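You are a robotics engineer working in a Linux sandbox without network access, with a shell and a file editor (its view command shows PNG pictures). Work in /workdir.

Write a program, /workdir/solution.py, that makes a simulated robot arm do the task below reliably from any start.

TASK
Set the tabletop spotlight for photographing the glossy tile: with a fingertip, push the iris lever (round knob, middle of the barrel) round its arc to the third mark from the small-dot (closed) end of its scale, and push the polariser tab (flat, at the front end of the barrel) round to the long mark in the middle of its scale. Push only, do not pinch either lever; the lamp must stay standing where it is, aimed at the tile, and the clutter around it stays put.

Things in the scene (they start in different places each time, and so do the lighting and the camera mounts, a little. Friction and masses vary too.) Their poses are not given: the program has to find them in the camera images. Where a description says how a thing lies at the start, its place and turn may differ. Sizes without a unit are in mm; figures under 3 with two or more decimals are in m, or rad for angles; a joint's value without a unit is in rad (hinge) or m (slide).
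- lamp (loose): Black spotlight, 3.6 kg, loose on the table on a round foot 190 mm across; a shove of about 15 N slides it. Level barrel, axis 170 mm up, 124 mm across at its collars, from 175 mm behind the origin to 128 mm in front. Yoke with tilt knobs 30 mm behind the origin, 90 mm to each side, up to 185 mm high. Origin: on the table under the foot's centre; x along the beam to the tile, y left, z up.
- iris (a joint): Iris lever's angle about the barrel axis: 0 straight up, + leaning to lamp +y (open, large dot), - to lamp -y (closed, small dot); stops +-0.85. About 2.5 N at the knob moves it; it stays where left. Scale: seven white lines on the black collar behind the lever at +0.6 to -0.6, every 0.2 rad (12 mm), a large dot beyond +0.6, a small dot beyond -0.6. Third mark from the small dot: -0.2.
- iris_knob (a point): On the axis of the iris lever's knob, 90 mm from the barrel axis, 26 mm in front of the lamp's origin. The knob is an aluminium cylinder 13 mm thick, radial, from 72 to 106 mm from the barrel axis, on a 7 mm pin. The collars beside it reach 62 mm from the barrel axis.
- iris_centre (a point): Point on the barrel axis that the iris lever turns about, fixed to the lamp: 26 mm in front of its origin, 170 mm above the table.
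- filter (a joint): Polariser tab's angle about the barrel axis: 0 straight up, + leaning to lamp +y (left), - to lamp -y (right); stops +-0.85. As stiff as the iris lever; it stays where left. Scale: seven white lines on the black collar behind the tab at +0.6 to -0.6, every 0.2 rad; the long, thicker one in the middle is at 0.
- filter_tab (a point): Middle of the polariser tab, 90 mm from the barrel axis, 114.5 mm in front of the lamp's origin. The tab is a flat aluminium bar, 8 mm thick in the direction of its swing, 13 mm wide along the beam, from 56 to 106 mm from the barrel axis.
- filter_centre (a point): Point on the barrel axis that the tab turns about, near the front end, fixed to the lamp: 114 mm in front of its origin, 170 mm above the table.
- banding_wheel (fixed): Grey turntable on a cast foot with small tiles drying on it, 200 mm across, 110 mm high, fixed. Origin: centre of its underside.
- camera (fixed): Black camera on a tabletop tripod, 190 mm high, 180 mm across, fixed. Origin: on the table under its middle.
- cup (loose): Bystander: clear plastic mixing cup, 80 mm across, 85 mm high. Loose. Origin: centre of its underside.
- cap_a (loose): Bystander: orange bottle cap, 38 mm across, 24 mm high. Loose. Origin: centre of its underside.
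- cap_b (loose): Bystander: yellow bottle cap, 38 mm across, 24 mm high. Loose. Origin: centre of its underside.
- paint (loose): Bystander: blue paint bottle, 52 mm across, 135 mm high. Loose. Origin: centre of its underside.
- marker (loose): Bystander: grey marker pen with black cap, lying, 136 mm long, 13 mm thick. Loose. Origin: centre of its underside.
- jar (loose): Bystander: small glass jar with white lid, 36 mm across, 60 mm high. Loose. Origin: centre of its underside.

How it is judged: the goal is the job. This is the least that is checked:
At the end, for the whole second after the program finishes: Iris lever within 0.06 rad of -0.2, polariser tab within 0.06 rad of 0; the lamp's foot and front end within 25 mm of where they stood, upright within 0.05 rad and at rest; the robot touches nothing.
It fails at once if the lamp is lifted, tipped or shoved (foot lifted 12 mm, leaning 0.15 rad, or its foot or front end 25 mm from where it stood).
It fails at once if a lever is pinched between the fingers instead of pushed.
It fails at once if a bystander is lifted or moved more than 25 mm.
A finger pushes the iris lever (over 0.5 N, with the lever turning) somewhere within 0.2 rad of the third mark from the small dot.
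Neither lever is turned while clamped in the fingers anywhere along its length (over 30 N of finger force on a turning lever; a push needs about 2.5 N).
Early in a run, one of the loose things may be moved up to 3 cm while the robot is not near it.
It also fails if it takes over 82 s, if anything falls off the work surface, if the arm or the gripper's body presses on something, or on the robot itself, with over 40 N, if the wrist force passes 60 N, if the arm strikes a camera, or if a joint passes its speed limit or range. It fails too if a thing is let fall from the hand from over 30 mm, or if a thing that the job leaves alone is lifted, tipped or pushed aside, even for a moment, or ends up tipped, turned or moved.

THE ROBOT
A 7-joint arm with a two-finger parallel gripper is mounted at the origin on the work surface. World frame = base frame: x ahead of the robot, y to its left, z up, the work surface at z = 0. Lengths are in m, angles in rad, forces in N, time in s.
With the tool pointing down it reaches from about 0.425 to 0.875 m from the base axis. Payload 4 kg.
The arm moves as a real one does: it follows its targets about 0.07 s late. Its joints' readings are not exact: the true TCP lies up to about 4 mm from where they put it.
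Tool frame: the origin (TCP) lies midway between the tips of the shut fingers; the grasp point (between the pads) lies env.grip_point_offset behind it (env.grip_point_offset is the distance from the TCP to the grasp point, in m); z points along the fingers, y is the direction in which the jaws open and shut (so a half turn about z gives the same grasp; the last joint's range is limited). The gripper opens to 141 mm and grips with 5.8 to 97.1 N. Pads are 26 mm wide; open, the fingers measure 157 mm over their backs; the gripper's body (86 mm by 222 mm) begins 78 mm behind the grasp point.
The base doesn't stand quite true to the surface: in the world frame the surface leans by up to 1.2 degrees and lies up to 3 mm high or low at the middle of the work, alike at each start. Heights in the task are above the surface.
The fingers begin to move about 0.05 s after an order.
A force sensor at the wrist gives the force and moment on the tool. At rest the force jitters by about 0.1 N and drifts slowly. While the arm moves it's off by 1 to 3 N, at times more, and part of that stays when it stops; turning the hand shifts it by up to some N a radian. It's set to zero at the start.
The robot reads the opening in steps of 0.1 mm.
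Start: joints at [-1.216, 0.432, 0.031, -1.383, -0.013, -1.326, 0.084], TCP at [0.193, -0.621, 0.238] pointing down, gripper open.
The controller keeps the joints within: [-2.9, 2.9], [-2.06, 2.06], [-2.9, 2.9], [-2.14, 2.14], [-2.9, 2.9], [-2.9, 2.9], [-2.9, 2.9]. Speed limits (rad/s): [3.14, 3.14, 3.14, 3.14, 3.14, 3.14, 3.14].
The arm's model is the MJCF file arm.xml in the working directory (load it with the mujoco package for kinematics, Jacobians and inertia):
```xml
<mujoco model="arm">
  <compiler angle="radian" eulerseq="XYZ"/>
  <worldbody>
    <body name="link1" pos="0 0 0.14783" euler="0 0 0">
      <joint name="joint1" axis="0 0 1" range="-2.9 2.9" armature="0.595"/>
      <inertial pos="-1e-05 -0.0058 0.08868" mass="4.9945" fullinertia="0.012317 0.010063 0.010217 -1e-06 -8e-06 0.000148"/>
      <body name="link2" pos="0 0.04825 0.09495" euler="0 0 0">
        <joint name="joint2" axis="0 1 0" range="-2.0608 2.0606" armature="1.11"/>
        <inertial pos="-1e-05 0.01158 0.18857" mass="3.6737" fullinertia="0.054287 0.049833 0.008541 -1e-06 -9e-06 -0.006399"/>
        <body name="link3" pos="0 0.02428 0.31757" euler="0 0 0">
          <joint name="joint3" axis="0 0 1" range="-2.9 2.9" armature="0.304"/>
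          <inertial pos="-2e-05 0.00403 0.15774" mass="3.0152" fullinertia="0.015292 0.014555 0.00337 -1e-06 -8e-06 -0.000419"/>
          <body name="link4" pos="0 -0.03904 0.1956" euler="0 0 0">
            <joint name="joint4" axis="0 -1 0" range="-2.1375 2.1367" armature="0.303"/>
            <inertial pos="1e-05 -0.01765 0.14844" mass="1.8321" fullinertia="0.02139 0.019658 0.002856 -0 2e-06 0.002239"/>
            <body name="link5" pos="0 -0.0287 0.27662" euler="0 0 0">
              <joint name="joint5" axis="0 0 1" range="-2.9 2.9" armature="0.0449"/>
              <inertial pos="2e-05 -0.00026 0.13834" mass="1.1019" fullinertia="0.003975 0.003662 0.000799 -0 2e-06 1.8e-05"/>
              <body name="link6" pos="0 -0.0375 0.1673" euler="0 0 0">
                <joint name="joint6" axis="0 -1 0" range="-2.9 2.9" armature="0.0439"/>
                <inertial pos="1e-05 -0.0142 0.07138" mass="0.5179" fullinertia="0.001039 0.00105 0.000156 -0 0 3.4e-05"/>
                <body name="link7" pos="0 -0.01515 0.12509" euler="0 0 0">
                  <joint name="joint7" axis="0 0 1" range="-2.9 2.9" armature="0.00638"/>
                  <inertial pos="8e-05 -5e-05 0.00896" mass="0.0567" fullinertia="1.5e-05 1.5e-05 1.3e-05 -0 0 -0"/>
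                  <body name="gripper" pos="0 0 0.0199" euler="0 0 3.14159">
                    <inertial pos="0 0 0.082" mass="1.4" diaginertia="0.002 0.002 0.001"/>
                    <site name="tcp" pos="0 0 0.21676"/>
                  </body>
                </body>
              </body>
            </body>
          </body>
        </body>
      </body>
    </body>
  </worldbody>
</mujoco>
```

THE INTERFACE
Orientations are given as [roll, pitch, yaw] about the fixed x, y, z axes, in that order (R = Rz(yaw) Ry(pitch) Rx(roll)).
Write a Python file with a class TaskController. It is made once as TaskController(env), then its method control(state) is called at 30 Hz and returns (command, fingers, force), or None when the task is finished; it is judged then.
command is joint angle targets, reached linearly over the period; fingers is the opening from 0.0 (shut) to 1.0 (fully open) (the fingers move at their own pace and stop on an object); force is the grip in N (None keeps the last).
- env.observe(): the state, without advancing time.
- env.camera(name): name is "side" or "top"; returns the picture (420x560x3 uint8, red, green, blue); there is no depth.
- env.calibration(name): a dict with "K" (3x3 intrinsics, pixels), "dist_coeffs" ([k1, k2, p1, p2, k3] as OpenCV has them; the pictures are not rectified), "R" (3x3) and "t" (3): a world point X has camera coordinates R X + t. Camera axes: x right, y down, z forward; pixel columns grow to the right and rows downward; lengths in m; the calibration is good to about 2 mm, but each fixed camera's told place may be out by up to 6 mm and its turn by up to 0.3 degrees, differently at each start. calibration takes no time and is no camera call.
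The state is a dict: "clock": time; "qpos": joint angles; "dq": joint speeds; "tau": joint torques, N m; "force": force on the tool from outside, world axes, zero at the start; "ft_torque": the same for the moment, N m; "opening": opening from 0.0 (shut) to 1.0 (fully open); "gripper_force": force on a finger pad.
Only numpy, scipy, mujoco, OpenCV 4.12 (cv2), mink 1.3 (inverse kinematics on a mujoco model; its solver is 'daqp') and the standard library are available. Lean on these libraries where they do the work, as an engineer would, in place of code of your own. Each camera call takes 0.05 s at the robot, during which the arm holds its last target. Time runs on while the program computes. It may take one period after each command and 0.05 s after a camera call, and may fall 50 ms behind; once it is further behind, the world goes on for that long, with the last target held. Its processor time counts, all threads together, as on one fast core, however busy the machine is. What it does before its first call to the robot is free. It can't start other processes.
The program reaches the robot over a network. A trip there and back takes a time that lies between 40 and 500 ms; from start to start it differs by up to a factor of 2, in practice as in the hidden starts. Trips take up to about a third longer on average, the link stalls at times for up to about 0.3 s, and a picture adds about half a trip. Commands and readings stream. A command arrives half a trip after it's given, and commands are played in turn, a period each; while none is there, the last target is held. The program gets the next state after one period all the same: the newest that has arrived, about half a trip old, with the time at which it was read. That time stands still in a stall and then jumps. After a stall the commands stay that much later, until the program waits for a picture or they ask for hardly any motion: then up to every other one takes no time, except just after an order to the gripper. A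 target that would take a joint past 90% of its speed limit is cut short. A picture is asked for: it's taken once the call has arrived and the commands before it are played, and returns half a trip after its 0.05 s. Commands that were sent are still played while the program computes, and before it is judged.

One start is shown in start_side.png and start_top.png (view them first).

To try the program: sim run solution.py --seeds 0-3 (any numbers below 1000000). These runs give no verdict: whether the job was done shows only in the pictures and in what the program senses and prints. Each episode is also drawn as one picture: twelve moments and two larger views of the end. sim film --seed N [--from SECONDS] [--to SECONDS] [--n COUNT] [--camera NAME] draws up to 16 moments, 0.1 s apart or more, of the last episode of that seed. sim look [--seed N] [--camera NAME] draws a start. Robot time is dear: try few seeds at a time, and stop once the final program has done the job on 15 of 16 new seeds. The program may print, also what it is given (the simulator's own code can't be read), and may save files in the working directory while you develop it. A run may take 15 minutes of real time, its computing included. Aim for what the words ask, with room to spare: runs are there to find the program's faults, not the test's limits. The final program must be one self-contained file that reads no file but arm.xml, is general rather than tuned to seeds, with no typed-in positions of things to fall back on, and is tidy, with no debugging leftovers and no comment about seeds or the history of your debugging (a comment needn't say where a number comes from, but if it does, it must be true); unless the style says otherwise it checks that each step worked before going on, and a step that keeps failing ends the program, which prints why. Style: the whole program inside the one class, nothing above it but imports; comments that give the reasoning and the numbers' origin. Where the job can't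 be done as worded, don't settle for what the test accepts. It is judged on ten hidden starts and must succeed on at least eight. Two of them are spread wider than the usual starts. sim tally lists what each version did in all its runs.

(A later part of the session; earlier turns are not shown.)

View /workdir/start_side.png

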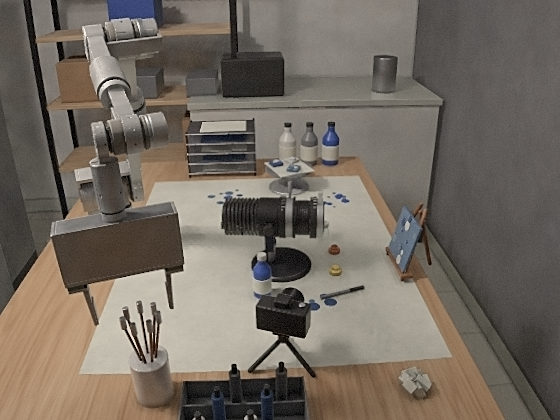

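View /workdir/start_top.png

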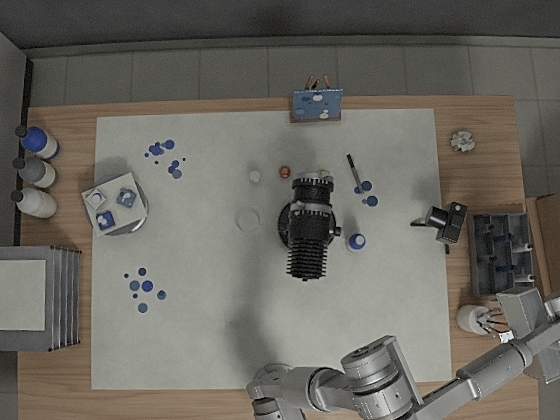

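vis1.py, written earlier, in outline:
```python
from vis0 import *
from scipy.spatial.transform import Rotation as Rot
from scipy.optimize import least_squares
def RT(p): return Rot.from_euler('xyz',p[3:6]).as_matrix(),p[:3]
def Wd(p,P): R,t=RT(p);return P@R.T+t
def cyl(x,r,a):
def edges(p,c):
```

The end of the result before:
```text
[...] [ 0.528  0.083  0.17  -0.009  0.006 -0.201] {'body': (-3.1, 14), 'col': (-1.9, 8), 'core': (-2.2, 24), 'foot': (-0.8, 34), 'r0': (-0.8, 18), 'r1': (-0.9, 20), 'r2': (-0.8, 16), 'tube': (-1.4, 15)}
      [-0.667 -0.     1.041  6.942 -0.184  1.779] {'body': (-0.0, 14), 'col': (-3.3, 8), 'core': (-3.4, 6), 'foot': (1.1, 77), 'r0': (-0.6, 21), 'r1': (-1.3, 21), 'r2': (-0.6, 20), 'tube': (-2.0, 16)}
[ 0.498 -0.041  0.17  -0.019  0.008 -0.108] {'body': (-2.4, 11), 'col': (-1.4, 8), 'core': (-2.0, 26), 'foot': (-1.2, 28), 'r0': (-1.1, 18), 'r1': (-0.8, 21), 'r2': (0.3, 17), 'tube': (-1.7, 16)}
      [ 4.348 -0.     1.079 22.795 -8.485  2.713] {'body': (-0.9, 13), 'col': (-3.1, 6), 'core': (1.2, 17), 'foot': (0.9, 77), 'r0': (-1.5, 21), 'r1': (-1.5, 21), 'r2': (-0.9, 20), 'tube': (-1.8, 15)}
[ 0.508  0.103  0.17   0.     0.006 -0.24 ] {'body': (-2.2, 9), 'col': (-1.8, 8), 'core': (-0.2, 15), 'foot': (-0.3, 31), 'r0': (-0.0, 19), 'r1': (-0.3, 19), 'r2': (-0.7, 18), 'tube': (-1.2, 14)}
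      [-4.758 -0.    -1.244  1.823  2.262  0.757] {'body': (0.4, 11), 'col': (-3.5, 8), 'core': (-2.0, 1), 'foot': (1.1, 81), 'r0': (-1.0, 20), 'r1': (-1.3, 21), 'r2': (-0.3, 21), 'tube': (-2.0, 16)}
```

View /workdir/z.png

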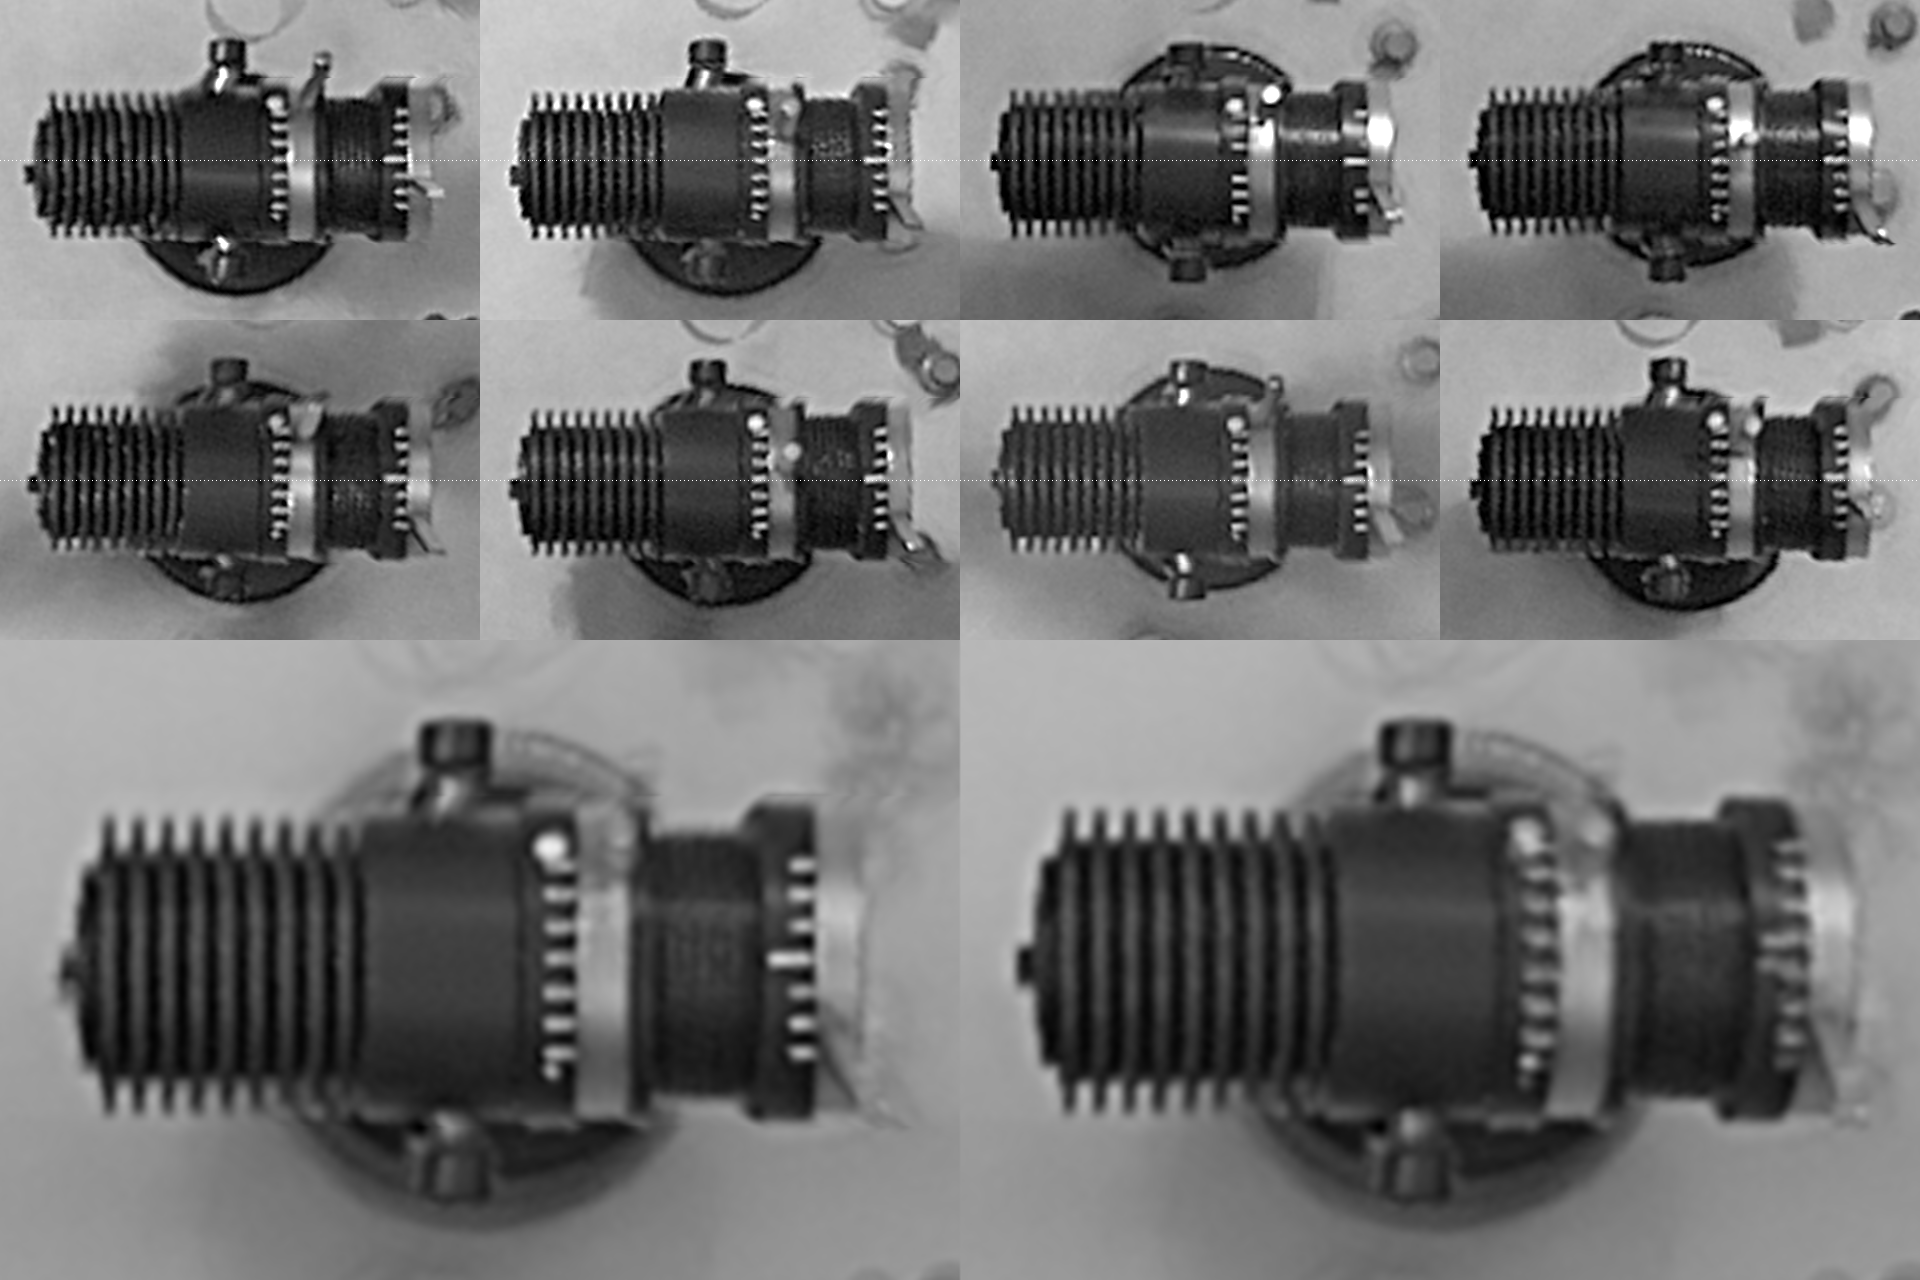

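```bash
cd /workdir; cat > solution.py <<'E'
import cv2
import mink
import mujoco
import numpy as np
from scipy.optimize import least_squares
from scipy.spatial.transform import Rotation


class TaskController:
    DT = 1 / 30
    AXIS_HEIGHT = 0.170
    FINGER = 0.008

    class Failure(Exception):
        pass

    def __init__(self, env):
        self.env = env
        model = mujoco.MjModel.from_xml_path("arm.xml")
        self.arm = mink.Configuration(model)
        self.sensed = mink.Configuration(model)
        self.reach = mink.FrameTask("tcp", "site", position_cost=1.0, orientation_cost=0.5)
        self.posture = mink.PostureTask(model, cost=[0, 0, 0.01, 0, 0, 0, 0], gain=0.02)
        self.posture.set_target(np.zeros(7))
        self.limits = [mink.ConfigurationLimit(model)]
        self.cameras = {n: {k: np.asarray(v, float) for k, v in env.calibration(n).items() if k in ("K", "dist_coeffs", "R", "t")} for n in ("top", "side")}
        self.fingers = 1.0
        self.steps = self.job()

    def control(self, state):
        self.state = state
        try:
            next(self.steps)
        except StopIteration:
            return None
        return self.arm.q, self.fingers, 10.0

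    def tcp(self):
        self.sensed.update(np.asarray(self.state["qpos"]))
        return self.sensed.get_transform_frame_to_world("tcp", "site")

    def command(self, position, yaw):
        self.position, self.yaw = np.array(position), yaw
        turn = mink.SO3.from_rpy_radians(0.0, np.pi, yaw)
        self.reach.set_target(mink.SE3.from_rotation_and_translation(turn, self.position))
        for _ in range(3):
            velocity = mink.solve_ik(self.arm, [self.reach, self.posture], self.DT, "daqp", damping=1e-6, limits=self.limits)
            self.arm.integrate_inplace(velocity, self.DT)

    def ease(self, seconds):
        s = np.linspace(0, 1, max(2, round(seconds / self.DT)) + 1)[1:]
        return s ** 3 * (10 - 15 * s + 6 * s * s)

    def move(self, goal, speed=0.15):
        start = self.position
        for s in self.ease(0.25 + np.linalg.norm(goal - start) / speed):
            yield self.command(start + s * (goal - start), self.yaw)

    def swing(self, goal, yaw):
        a, b = (np.array([np.hypot(*p[:2]), np.arctan2(p[1], p[0]), p[2], w]) for p, w in ((self.position, self.yaw), (goal, yaw)))
        for s in self.ease(0.6 + np.max(abs(b - a) / [0.3, 0.9, 0.3, 1.2])):
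            radius, bearing, z, turn = a + s * (b - a)
            yield self.command([radius * np.cos(bearing), radius * np.sin(bearing), z], turn)

    def wait(self, seconds):
        for _ in range(round(seconds / self.DT)):
            yield

    def picture(self, name, frames=1):
        return np.mean([self.env.camera(name) for _ in range(frames)], axis=(0, 3), dtype=np.float32)

    def project(self, name, points):
        cam = self.cameras[name]
        pixels = cv2.projectPoints(points.reshape(-1, 3), cv2.Rodrigues(cam["R"])[0], cam["t"], cam["K"], cam["dist_coeffs"])[0]
        return pixels.reshape(*points.shape[:-1], 2)

    @staticmethod
    def sample(image, pixels):
        return cv2.remap(image, pixels.astype(np.float32), None, cv2.INTER_CUBIC, borderMode=cv2.BORDER_REPLICATE)

    @staticmethod
    def turn(pose):
        return Rotation.from_euler("xyz", pose[3:]).as_matrix()

    def to_world(self, pose, points):
        return np.asarray(points) @ self.turn(pose).T + pose[:3]

    def to_lamp(self, pose, points):
        return (points - pose[:3]) @ self.turn(pose)

    @staticmethod
    def polar(x, radius, angle):
        x, radius, angle = np.broadcast_arrays(x, radius, angle)
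        return np.stack([x, radius * np.sin(angle), radius * np.cos(angle)], -1)
E
cat solution.py > exp.py; sed -n '1,/^if __name__/p' vis0.py | head -n -1 >> exp.py;  sed -n '2,/^if __name__/p' vis1.py | head -n -1 >> exp.py; cat >> exp.py <<'E'
Base=TaskController
class TaskController(Base):
    def control(s,st):
        r=Base.control(s,st);s.log.append(np.r_[st['clock'],s.to_lamp(s.pose,s.position),s.to_lamp(s.pose,s.tcp().translation()),st['force']@s.turn(s.pose),st['ft_torque']@s.turn(s.pose),st['gripper_force'],st['opening']])
        if r is None: pickle.dump(dict(log=np.array(s.log),im=s.im,pose=s.pose,cams=s.cameras),open('data/e_%.3f.pkl'%s.pose[0],'wb'))
        return r
    def job(s):
        s.log=[];s.im=[]
        s.arm.update(s.state['qpos']);T=s.tcp();s.position=T.translation();R=T.rotation().as_matrix();s.yaw=np.arctan2(-R[1,0],-R[0,0]);print(R,s.yaw)
        I=s.picture('top',2);c=s.cameras['top'];b,o=coarse(I,c)
        p,res=fit(I,c,np.array([b[1],b[2],.17,0,0,b[3]]),['body'],np.array([1,1,1e-5,.002,.002,1]));s.pose=p;print(p)
        W=lambda *a:s.to_world(p,a)
        park=s.position+[0,0,.12];py=s.yaw
        yield from s.move(park,.25);s.fingers=0.
        yaw=p[5]+np.pi*np.round((py+1.2-p[5])/np.pi)
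        yield from s.swing(W(-.03,0,.15),yaw)
        for x,r in((-.03,.056),(.062,.052)):
            for side in(1,-1):
                P=lambda r:W(x,side*(r*.707+.008),r*.707)
                yield from s.move(P(r+.04));yield from s.move(P(r+.018));yield from s.wait(.5)
                f0=s.state['force'].copy();q=r+.018
                while q>r-.015 and np.linalg.norm(s.state['force']-f0)<3:
                    q-=.006/30;yield s.command(P(q),yaw)
                yield from s.wait(.6)
                print(x,side,q,s.to_lamp(p,s.tcp().translation())*1000,s.state['force']-f0)
                s.im.append((s.env.camera('top'),s.env.camera('side')))
                yield from s.move(P(r+.04))
            yield from s.move(W(x,-.07,.135));yield from s.move(W(.062,.07,.135))
        for x,side,end in((.026,1,-.2),(.1145,-1,0)):
            h=.0065 if side>0 else .004
            P=lambda a:W(x,.088*np.sin(a)+side*(h*np.cos(a)+.008),.088*np.cos(a)-side*h*np.sin(a)-.012*max(side*a,0))
            a0=side*1.05;S=W(x,side*.105,.045)
            yield from s.move(W(x,side*.105,.135));yield from s.move(S);yield from s.wait(.4)
            yield from s.move(P(side*.85),.025)
            for a in np.linspace(side*.85,end,120): yield s.command(P(a),yaw)
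            yield from s.wait(.6);s.im.append((s.env.camera('top'),s.env.camera('side')))
            yield from s.move(P(end+side*.12));yield from s.wait(.4);yield from s.move(s.position+[0,0,.05])
        yield from s.swing(park,py);yield from s.wait(.3)
        for k in range(3):s.im.append((s.env.camera('top'),s.env.camera('side')))
E
sim run exp.py --seeds 0-1; ls pics data
```

```text
seed 0: ran (56.83 s)
  peaks (forces smoothed over 0.04 s; joint_speed as a share of its limit): {'wrist_N': 11.99, 'joint_speed': 0.37}
  printed:
    [[ 0.296 -0.955 -0.001]
     [-0.955 -0.296  0.007]
     [-0.007 -0.001 -1.   ]] 1.8714708892254825
    [ 0.615 -0.068  0.17  -0.007 -0.004 -0.874]
    -0.03 1 0.05139999999999974 [-29.948  45.887  37.627] [0.137 0.333 6.277]
    -0.03 -1 0.07199999999999994 [-30.197 -59.179  50.676] [-0.434 -2.281  0.122]
    0.062 1 0.045199999999999886 [61.939 41.708 33.308] [0.478 0.529 5.967]
    0.062 -1 0.05059999999999985 [ 62.116 -45.869  37.59 ] [-6.254  1.507 10.22 ]
seed 1: ran (60.7 s, 0.06 s of it while the program computed)
  peaks (forces smoothed over 0.04 s; joint_speed as a share of its limit): {'wrist_N': 7.76, 'joint_speed': 0.44}
  printed:
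    [[ 0.296 -0.955 -0.001]
     [-0.955 -0.296  0.007]
     [-0.007 -0.001 -1.   ]] 1.8714814422166803
    [0.418 0.216 0.17  0.    0.009 0.298]
    -0.03 1 0.04579999999999977 [-29.888  41.664  33.223] [-2.951  2.259  7.329]
    -0.03 -1 0.06059999999999968 [-29.918 -52.154  43.741] [-0.887 -3.343  7.415]
    0.062 1 0.03939999999999992 [62.114 37.501 28.159] [-0.667  1.537  5.76 ]
    0.062 -1 0.05319999999999984 [ 62.078 -46.803  38.396] [-1.098 -2.438  5.931]
seed 0 drawn, picture: /workdir/pics/film_10_0.png
seed 1 drawn, picture: /workdir/pics/film_10_1.png
2 run
data:
e_0.418.pkl
e_0.615.pkl
s0.pkl
s1.pkl
s2.pkl
s3.pkl
s4.pkl
s5.pkl
s6.pkl
s7.pkl

pics:
film_10_0.png
film_10_1.png
look_1.png
look_2.png
```

```bash
cd /workdir; cat > plot.py <<'E'
import cv2,numpy as np
def panel(t,Y,lo,hi,step,W=1900,H=260):
    im=np.full((H,W,3),255,np.uint8);X=lambda v:((v-t[0])/(t[-1]-t[0])*(W-1));Z=lambda v:(hi-v)/(hi-lo)*(H-1)
    for v in np.arange(np.ceil(lo/step)*step,hi,step): cv2.line(im,(0,int(Z(v))),(W,int(Z(v))),(215,)*3);cv2.putText(im,'%g'%v,(0,int(Z(v))),0,.4,(0,0,0))
    for v in np.arange(np.ceil(t[0]),t[-1],2): cv2.line(im,(int(X(v)),0),(int(X(v)),H),(225,)*3);cv2.putText(im,'%g'%v,(int(X(v)),H-3),0,.4,(0,0,0))
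    for y,c in zip(Y.T,[(0,0,255),(0,150,0),(255,0,0)]): cv2.polylines(im,[np.c_[X(t),Z(y)].astype(np.int32)],False,c)
    im[-1]=0;return im
def plot(L): return np.vstack([panel(L[:,0],L[:,4:7]*1000,-130,160,50,H=200),panel(L[:,0],L[:,7:10],-7,9,2,H=400)])
E
python -c "
from plot import *;import pickle
D=[pickle.load(open(f'data/e_{n}.pkl','rb')) for n in('0.615','0.418')]
cv2.imwrite('z.png',np.vstack([plot(d['log']) for d in D]));print(D[0]['log'][::150,-2:])
R=[]
for d,(x,y),(u,v) in zip(D,[(315,190),(255,165)],[(310,172),(197,232)]):
  R.append(np.hstack([cv2.resize(d['im'][k][1][y-45:y+45,x-45:x+45,::-1],(480,480),interpolation=cv2.INTER_CUBIC) for k in (3,4,5)]+[cv2.resize(d['im'][-1][0][v-35:v+35,u-35:u+35,::-1],(480,480),interpolation=cv2.INTER_CUBIC)]))
cv2.imwrite('side.png',np.vstack(R))"
```

View /workdir/z.png

View /workdir/side.png

View /workdir/pics/film_10_0.png

```text
[[0.         1.0003487 ]
 [0.         0.00305295]
 [0.         0.00305295]
 [0.         0.00305295]
 [0.         0.00305295]
 [0.         0.00305295]
 [0.         0.00305295]
 [0.86596811 0.00305295]
 [0.         0.00305295]
 [0.         0.00305295]
 [0.         0.00305295]]
```

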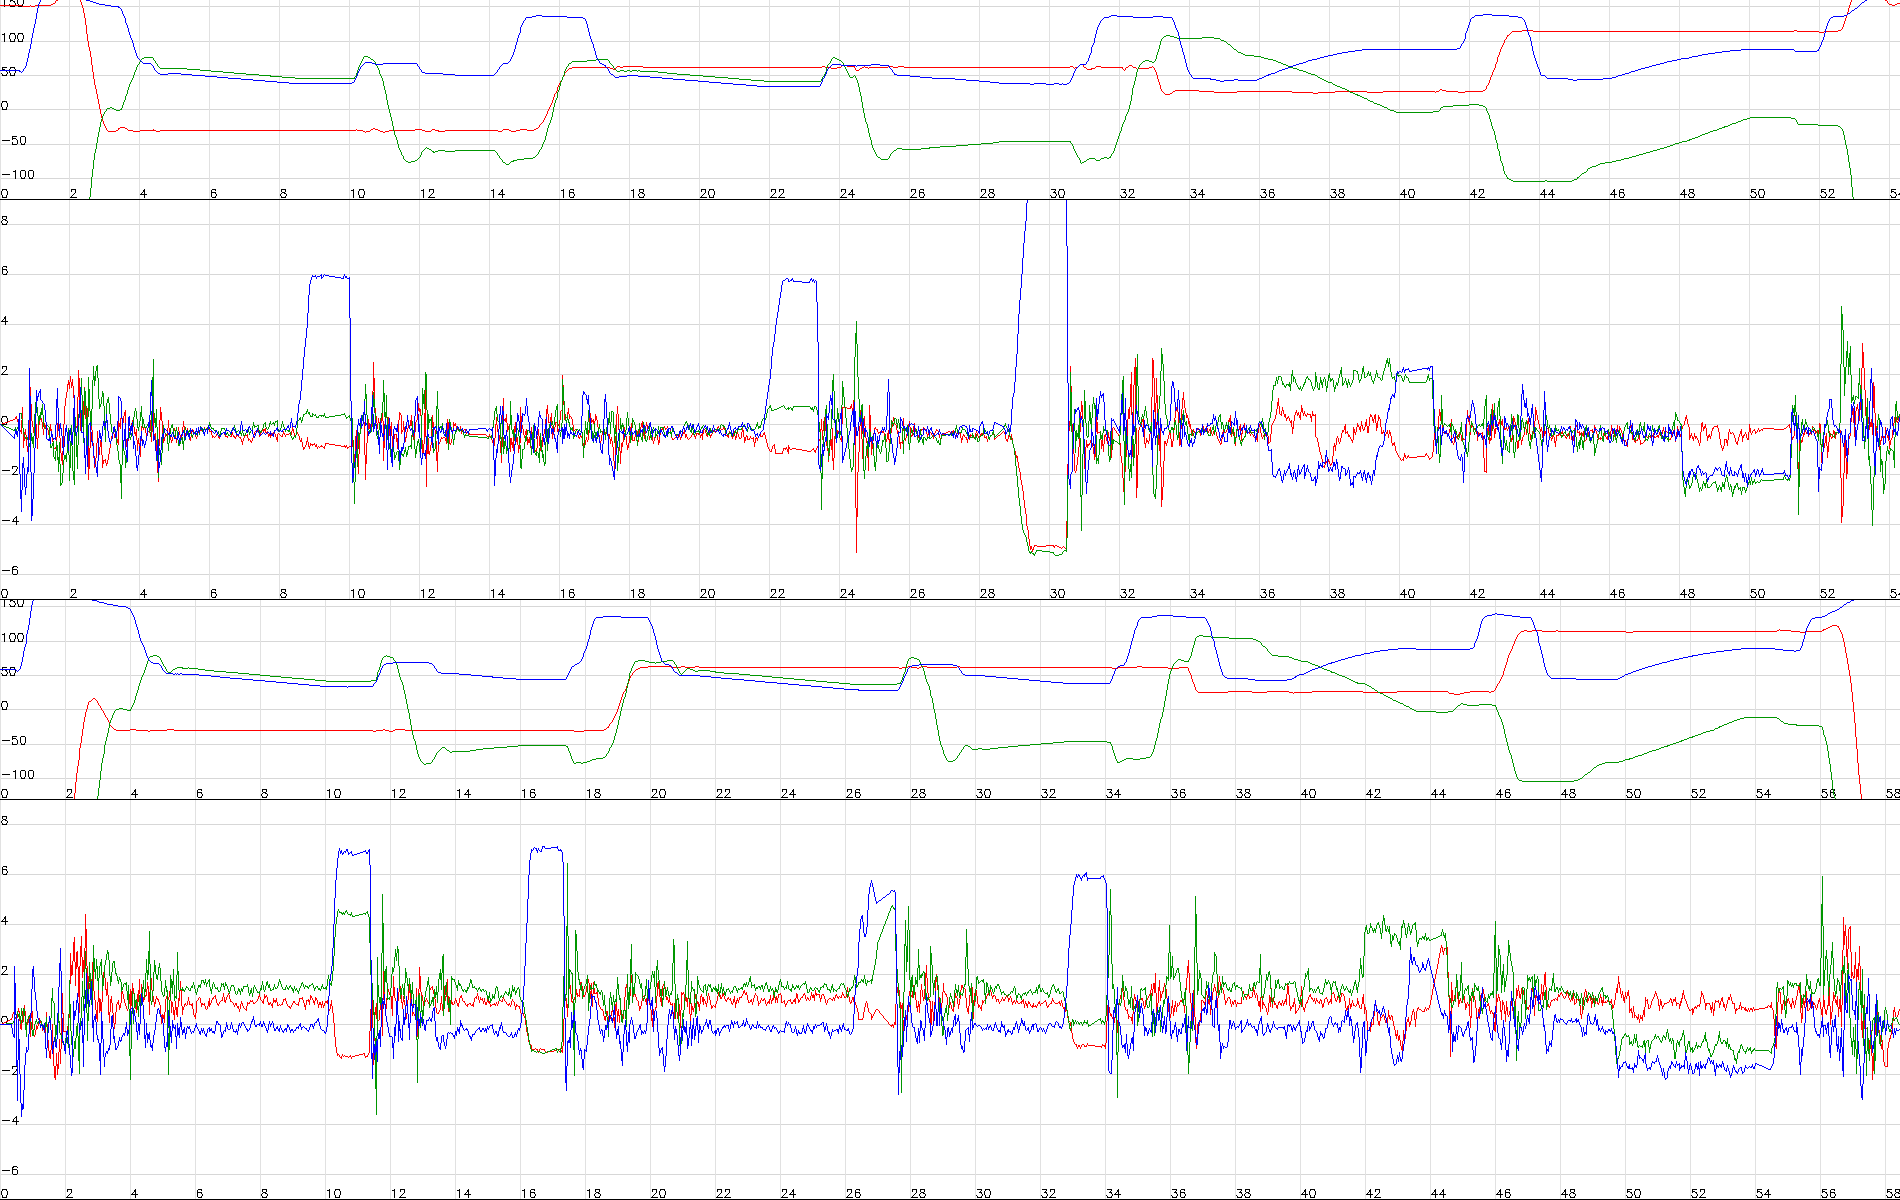

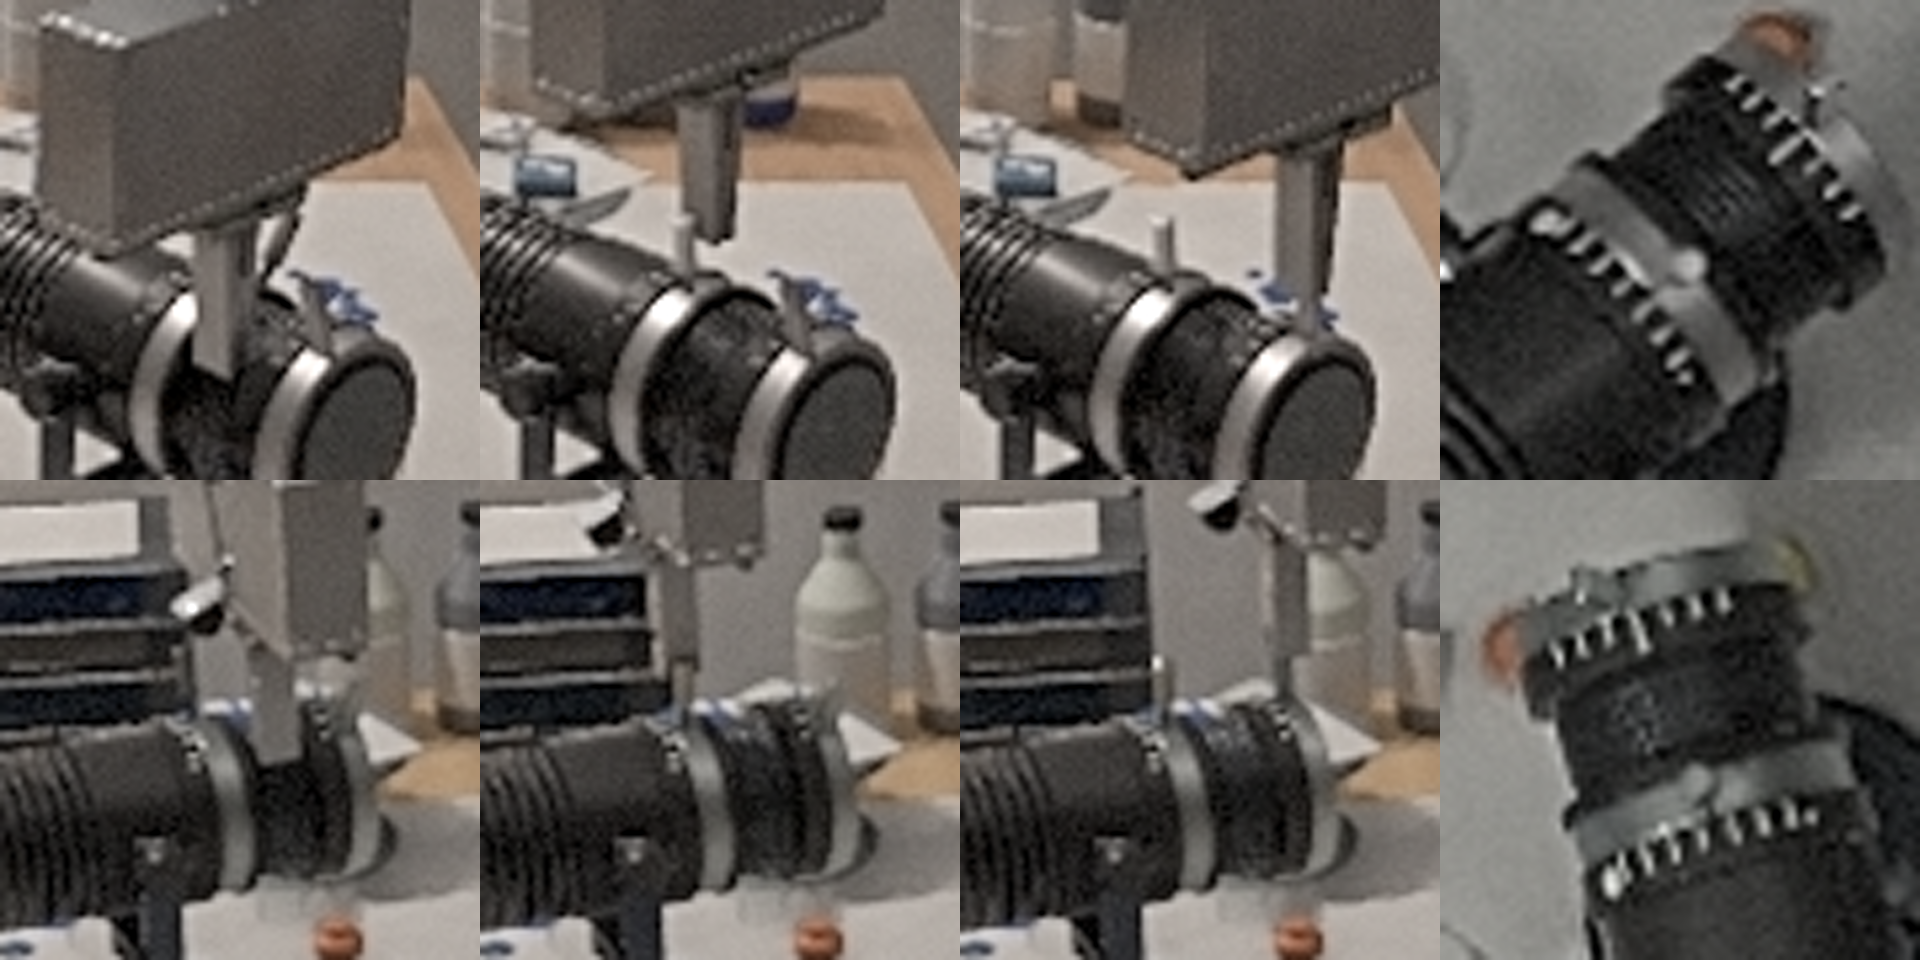

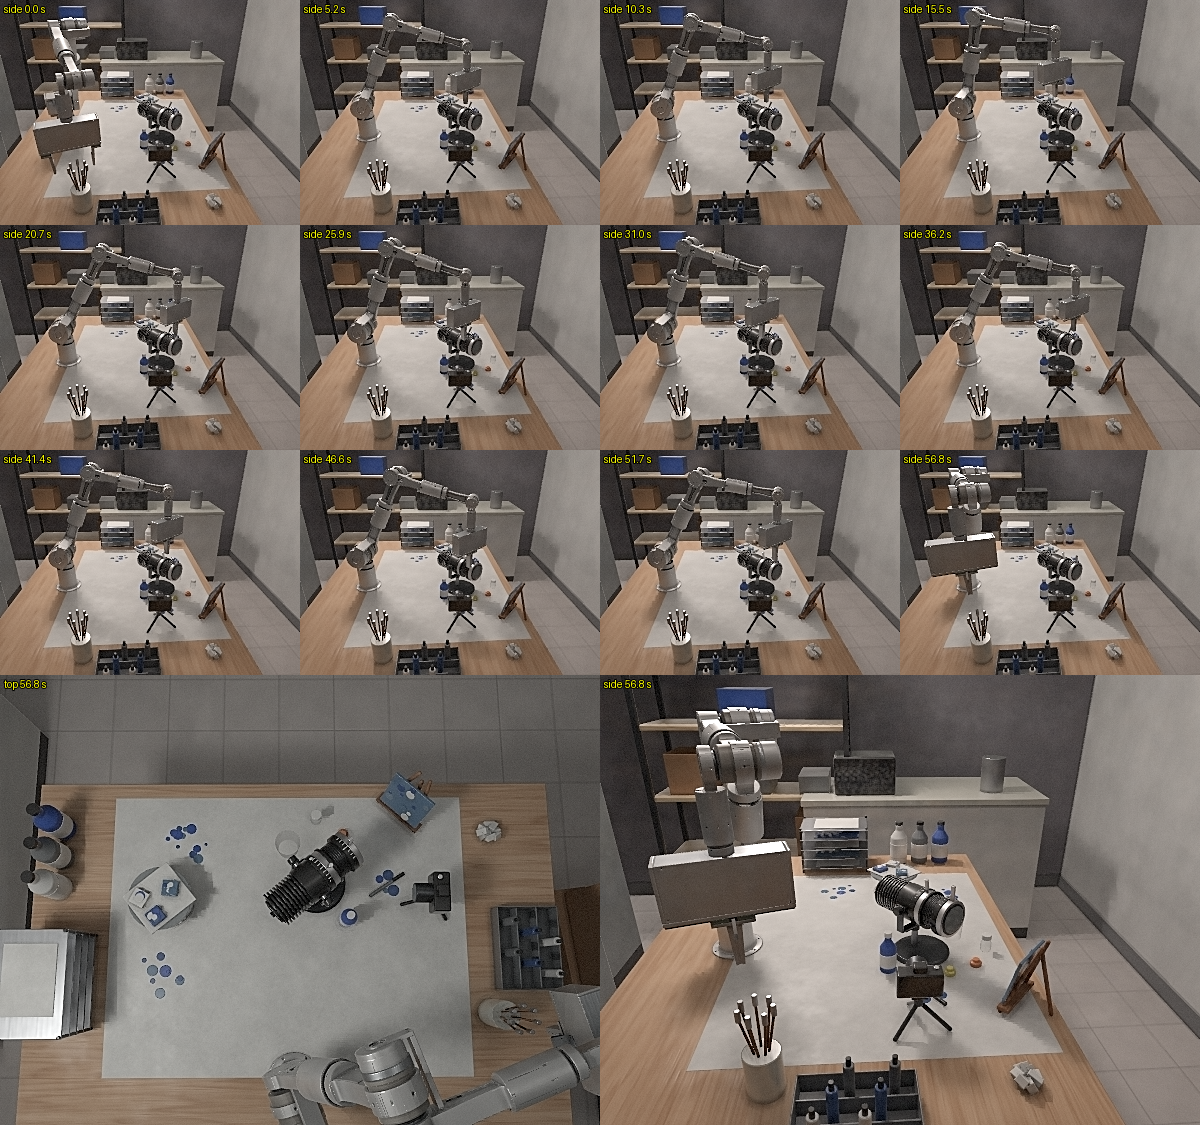

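```bash
cd /workdir; python -c "
import pickle,numpy as np
np.set_printoptions(precision=2,suppress=True,linewidth=170)
for n,ts in(('0.615',[(8.3,9.3),(39.5,40.6),(47.8,48.5)]),('0.418',[(10,10.8),(53.4,54.3)])):
  L=pickle.load(open(f'data/e_{n}.pkl','rb'))['log'];print(np.unique(np.round(np.diff(L[:,0]),2),return_counts=True))
  for a,b in ts:
    M=L[(L[:,0]>a)&(L[:,0]<b)][::2];print(np.c_[M[:,0],M[:,1:7]*1000,M[:,7:10],M[:,13]])
"
cat > lev.py <<'E'
from vis1 import *
def outline(kind,ang,eye):
    x=.026 if kind=='iris' else .1145
    e=cyl(0*ang,1,ang);t=cyl(0*ang,1,ang+np.pi/2);X=np.array([1.,0,0])
    if kind=='iris':
        k=np.linspace(0,2*np.pi,12,endpoint=False);sec=.0065*np.c_[np.cos(k),np.sin(k)];r0=.072
    else: sec=np.array([[1,1],[1,-1],[-1,-1],[-1,1]])*[.0065,.004];r0=.063
    S=x*X+sec[None,:,:1]*X+sec[None,:,1:]*t[:,None]
    return np.concatenate([S+r0*e[:,None],S+.106*e[:,None]],1)
def score(I,c,p,kind,ang):
    U=proj(c,Wd(p,outline(kind,ang,None))).astype(np.float32);out=[];L=np.log(I+20)
    for u in U:
        h=cv2.convexHull(u)[:,0];h=np.vstack([h,h[:1]]);s=np.r_[0,np.cumsum(np.linalg.norm(np.diff(h,axis=0),axis=1))]
        k=np.linspace(0,s[-1],41);q=np.c_[np.interp(k,s,h[:,0]),np.interp(k,s,h[:,1])];m=(q[1:]+q[:-1])/2;T=np.diff(q,axis=0);T/=np.linalg.norm(T,axis=1)[:,None];N=T[:,::-1]*[1,-1]
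        v=samp(L,np.stack([m+.7*N,m-.7*N,m+.7*T,m-.7*T]),cv2.INTER_CUBIC);gn=abs(v[0]-v[1]);gt=abs(v[2]-v[3])
        out.append(np.mean((gn**2-gt**2)/(gn**2+gt**2+.06**2))*np.sqrt(s[-1]/30))
    return np.array(out)
if __name__=='__main__':
  from plot import panel
  ang=np.arange(-.85,.851,.01);R=[]
  D=[]
  for i in range(8):
    d=pickle.load(open(f'data/s{i}.pkl','rb'));D.append((d['top'].mean((0,3)),d['cal_top'],d['side'].mean((0,3)),d['cal_side']))
  for n in('0.615','0.418'):
    d=pickle.load(open(f'data/e_{n}.pkl','rb'));im=np.array(d['im'][-3:]).mean((0,4));D.append((im[0],d['cams']['top'],im[1],d['cams']['side']))
  for I,c,S,c2 in D:
    b,o=coarse(I,c);p,_=fit(I,c,np.array([b[1],b[2],.17,0,0,b[3]]),['body'],np.array([1,1,1e-5,.002,.002,1]));p2,_=fit(S,c2,p,['core'],np.array([1,1e-5,1,.0002,.0002,.0002]))
    row=[]
    for k in('iris','tab'):
        a=score(I,c,p,k,ang);b=score(S,c2,p2,k,ang);print(k,ang[[a.argmax(),b.argmax(),(a+b).argmax()]],end='  ');row.append(panel(ang*10,np.c_[a,b,a+b],-.5,1.5,.5,W=470,H=200))
    print();R.append(np.hstack(row))
  cv2.imwrite('z.png',np.hstack([np.vstack(R[:5]),np.vstack(R[5:])]))
E
python lev.py
```

View /workdir/z.png

```text
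(array([0.  , 0.01, 0.02, 0.03, 0.04, 0.05, 0.06, 0.07, 0.08, 0.12, 0.13, 0.18, 0.2 , 0.23, 0.24, 0.26, 0.41, 0.44, 0.45, 0.46, 0.51, 0.57]), array([ 38,  10, 258, 817, 311,  77,   7,   1,   1,   1,   1,   2,   1,   1,   1,   1,   1,   1,   1,   2,   1,   1]))
[[  8.31 -30.    45.9   37.9  -29.95  46.76  38.82  -0.38  -0.45  -0.08   0.  ]
 [  8.36 -30.    45.61  37.61 -29.96  46.54  38.59  -0.12  -0.61  -0.09   0.  ]
 [  8.44 -30.    45.33  37.33 -29.95  46.19  38.25  -0.52  -0.54  -0.13   0.  ]
 [  8.5  -30.    45.05  37.05 -29.95  46.03  38.03  -0.32   0.06   0.19   0.25]
 [  8.58 -30.    44.76  36.76 -29.92  45.97  37.91  -0.7    0.29   1.08   0.63]
 [  8.64 -30.    44.48  36.48 -29.91  45.94  37.85  -0.78   0.18   1.93   0.98]
 [  8.72 -30.    44.34  36.34 -29.91  45.9   37.78  -0.86   0.43   3.27   1.4 ]
 [  8.78 -30.    44.34  36.34 -29.93  45.92  37.72  -0.54   0.61   4.08   1.7 ]
 [  8.84 -30.    44.34  36.34 -29.93  45.89  37.64  -0.95   0.47   5.52   2.21]
 [  8.92 -30.    44.34  36.34 -29.95  45.9   37.63  -0.84   0.33   5.98   2.32]
 [  8.97 -30.    44.34  36.34 -29.94  45.88  37.63  -0.76   0.37   5.93   2.34]
 [  9.05 -30.    44.34  36.34 -29.94  45.89  37.62  -0.79   0.29   5.84   2.31]
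 [  9.11 -30.    44.34  36.34 -29.94  45.89  37.63  -0.9    0.29   5.95   2.32]
 [  9.18 -30.    44.34  36.34 -29.94  45.89  37.62  -0.86   0.31   5.99   2.31]
 [  9.24 -30.    44.34  36.34 -29.94  45.89  37.63  -0.93   0.32   5.92   2.32]]
[[39.53 26.   -0.79 87.8  25.94  4.08 88.44 -0.26  2.11 -0.75  1.1 ]
 [39.6  26.   -2.34 87.63 25.95  2.63 88.41 -0.45  2.31 -0.04  1.17]
 [39.67 26.   -3.11 87.54 25.96  1.01 88.37 -0.52  2.34  0.65  1.24]
 [39.73 26.   -3.11 87.54 25.97 -0.3  88.3  -0.31  2.23  1.03  1.27]
 [39.79 26.   -3.11 87.54 25.99 -1.65 88.21 -0.83  1.85  1.22  1.28]
 [39.87 26.   -3.11 87.54 26.03 -3.09 88.11 -0.99  1.67  1.41  1.23]
 [39.93 26.   -3.11 87.54 26.04 -3.29 88.05 -1.17  2.03  2.14  1.16]
 [40.   26.   -3.11 87.54 26.05 -3.28 88.03 -1.32  1.96  2.13  1.15]
 [40.07 26.   -3.11 87.54 26.06 -3.28 88.02 -1.4   1.79  2.14  1.13]
 [40.14 26.   -3.11 87.54 26.08 -3.27 87.98 -1.16  1.84  2.07  1.11]
 [40.2  26.   -3.11 87.54 26.08 -3.26 87.97 -1.35  1.89  2.18  1.08]
 [40.27 26.   -3.02 87.54 26.09 -3.26 87.94 -1.32  1.67  2.12  1.08]]
[[ 47.83 114.5  -47.08  73.97 114.6  -50.72  71.64  -0.26   0.1   -0.3    0.  ]
 [ 47.88 114.5  -45.95  74.7  114.61 -49.75  72.32  -0.7    0.48  -0.63   0.  ]
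 [ 47.94 114.5  -44.81  75.4  114.6  -48.77  72.99  -0.09   0.14  -0.19   0.  ]
 [ 48.02 114.5  -43.67  76.09 114.61 -47.52  73.82  -0.5   -0.01  -0.09   0.  ]
 [ 48.08 114.5  -42.51  76.76 114.55 -46.68  74.45  -0.06  -2.09  -1.77   0.88]
 [ 48.15 114.5  -41.35  77.42 114.51 -46.27  74.66   0.22  -2.87  -2.33   0.89]
 [ 48.22 114.5  -40.18  78.06 114.46 -45.09  75.29   0.07  -2.11  -2.2    0.91]
 [ 48.28 114.5  -39.01  78.68 114.48 -43.86  76.08  -0.6   -2.58  -2.11   0.92]
 [ 48.36 114.5  -37.83  79.29 114.5  -42.37  76.95  -0.52  -2.26  -1.79   0.92]
 [ 48.42 114.5  -36.64  79.88 114.53 -41.21  77.62  -0.35  -1.92  -2.02   0.93]
 [ 48.48 114.5  -35.45  80.45 114.56 -39.9   78.34  -0.48  -2.1   -1.77   0.93]]
(array([0.  , 0.01, 0.02, 0.03, 0.04, 0.05, 0.07, 0.1 , 0.12, 0.16, 0.36, 0.37, 0.38]), array([   8,    3,  196, 1153,  284,   27,    1,    1,    1,    1,    1,    5,    1]))
[[ 10.03 -30.    41.09  33.09 -30.02  41.92  33.89   0.9    1.38  -0.26   0.  ]
 [ 10.1  -30.    40.8   32.8  -29.99  41.75  33.68   0.69   1.96   0.77   0.58]
 [ 10.17 -30.    40.52  32.52 -30.    41.83  33.55   0.69   1.61   1.97   0.62]
 [ 10.23 -30.    40.38  32.38 -29.98  41.9   33.39   0.56   1.86   2.59   0.93]
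 [ 10.3  -30.    40.38  32.38 -29.93  41.76  33.31  -0.23   3.09   4.58   2.21]
 [ 10.37 -30.    40.38  32.38 -29.89  41.67  33.24  -1.23   4.46   6.51   3.38]
 [ 10.43 -30.    40.38  32.38 -29.89  41.67  33.22  -1.25   4.49   7.07   3.47]
 [ 10.5  -30.    40.38  32.38 -29.89  41.67  33.22  -1.38   4.49   6.97   3.47]
 [ 10.57 -30.    40.38  32.38 -29.89  41.67  33.22  -1.3    4.5    6.85   3.47]
 [ 10.63 -30.    40.38  32.38 -29.89  41.67  33.22  -1.27   4.54   6.89   3.47]
 [ 10.7  -30.    40.38  32.38 -29.9   41.67  33.21  -1.28   4.48   7.03   3.47]
 [ 10.77 -30.    40.38  32.38 -29.9   41.66  33.22  -1.24   4.37   6.91   3.47]]
[[ 53.41 114.5  -12.    88.   114.43 -14.98  87.83   0.64  -1.55  -1.9    1.16]
 [ 53.48 114.5  -12.    88.   114.42 -13.74  88.2    0.62  -1.07  -1.87   1.16]
 [ 53.53 114.5  -12.    88.   114.43 -12.65  88.5    0.9   -0.83  -1.74   1.15]
 [ 53.6  114.5  -12.    88.   114.44 -11.97  88.65   0.68  -0.92  -1.96   1.1 ]
 [ 53.67 114.5  -12.    88.   114.44 -11.93  88.66   0.55  -1.09  -1.64   1.04]
 [ 53.74 114.5  -12.    88.   114.45 -11.93  88.66   0.52  -0.94  -1.75   1.03]
 [ 53.81 114.5  -12.    88.   114.45 -11.93  88.65   0.5   -1.    -1.68   1.03]
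 [ 53.88 114.5  -12.    88.   114.45 -11.92  88.66   0.63  -1.16  -1.75   1.04]
 [ 53.93 114.5  -12.    88.   114.45 -11.92  88.65   0.68  -1.05  -1.76   1.05]
 [ 54.01 114.5  -12.09  87.98 114.45 -11.93  88.65   0.59  -1.04  -1.56   1.05]]
iris [0.65 0.63 0.63]  tab [-0.27 -0.34 -0.27]  
iris [0.3  0.31 0.3 ]  tab [-0.53 -0.07 -0.47]  
iris [0.19 0.84 0.51]  tab [-0.28 -0.48 -0.29]  
iris [0.18 0.2  0.18]  tab [-0.53 -0.57 -0.54]  
iris [0.53 0.51 0.53]  tab [-0.48 -0.52 -0.51]  
iris [0.17 0.35 0.17]  tab [-0.42 -0.83 -0.42]  
iris [0.77 0.66 0.68]  tab [-0.39 -0.85 -0.38]  
iris [0.32 0.22 0.32]  tab [ 0.56 -0.81 -0.29]  
iris [-0.13 -0.14 -0.13]  tab [0.39 0.06 0.04]  
iris [-0.1  -0.09 -0.09]  tab [0.1  0.06 0.1 ]
```

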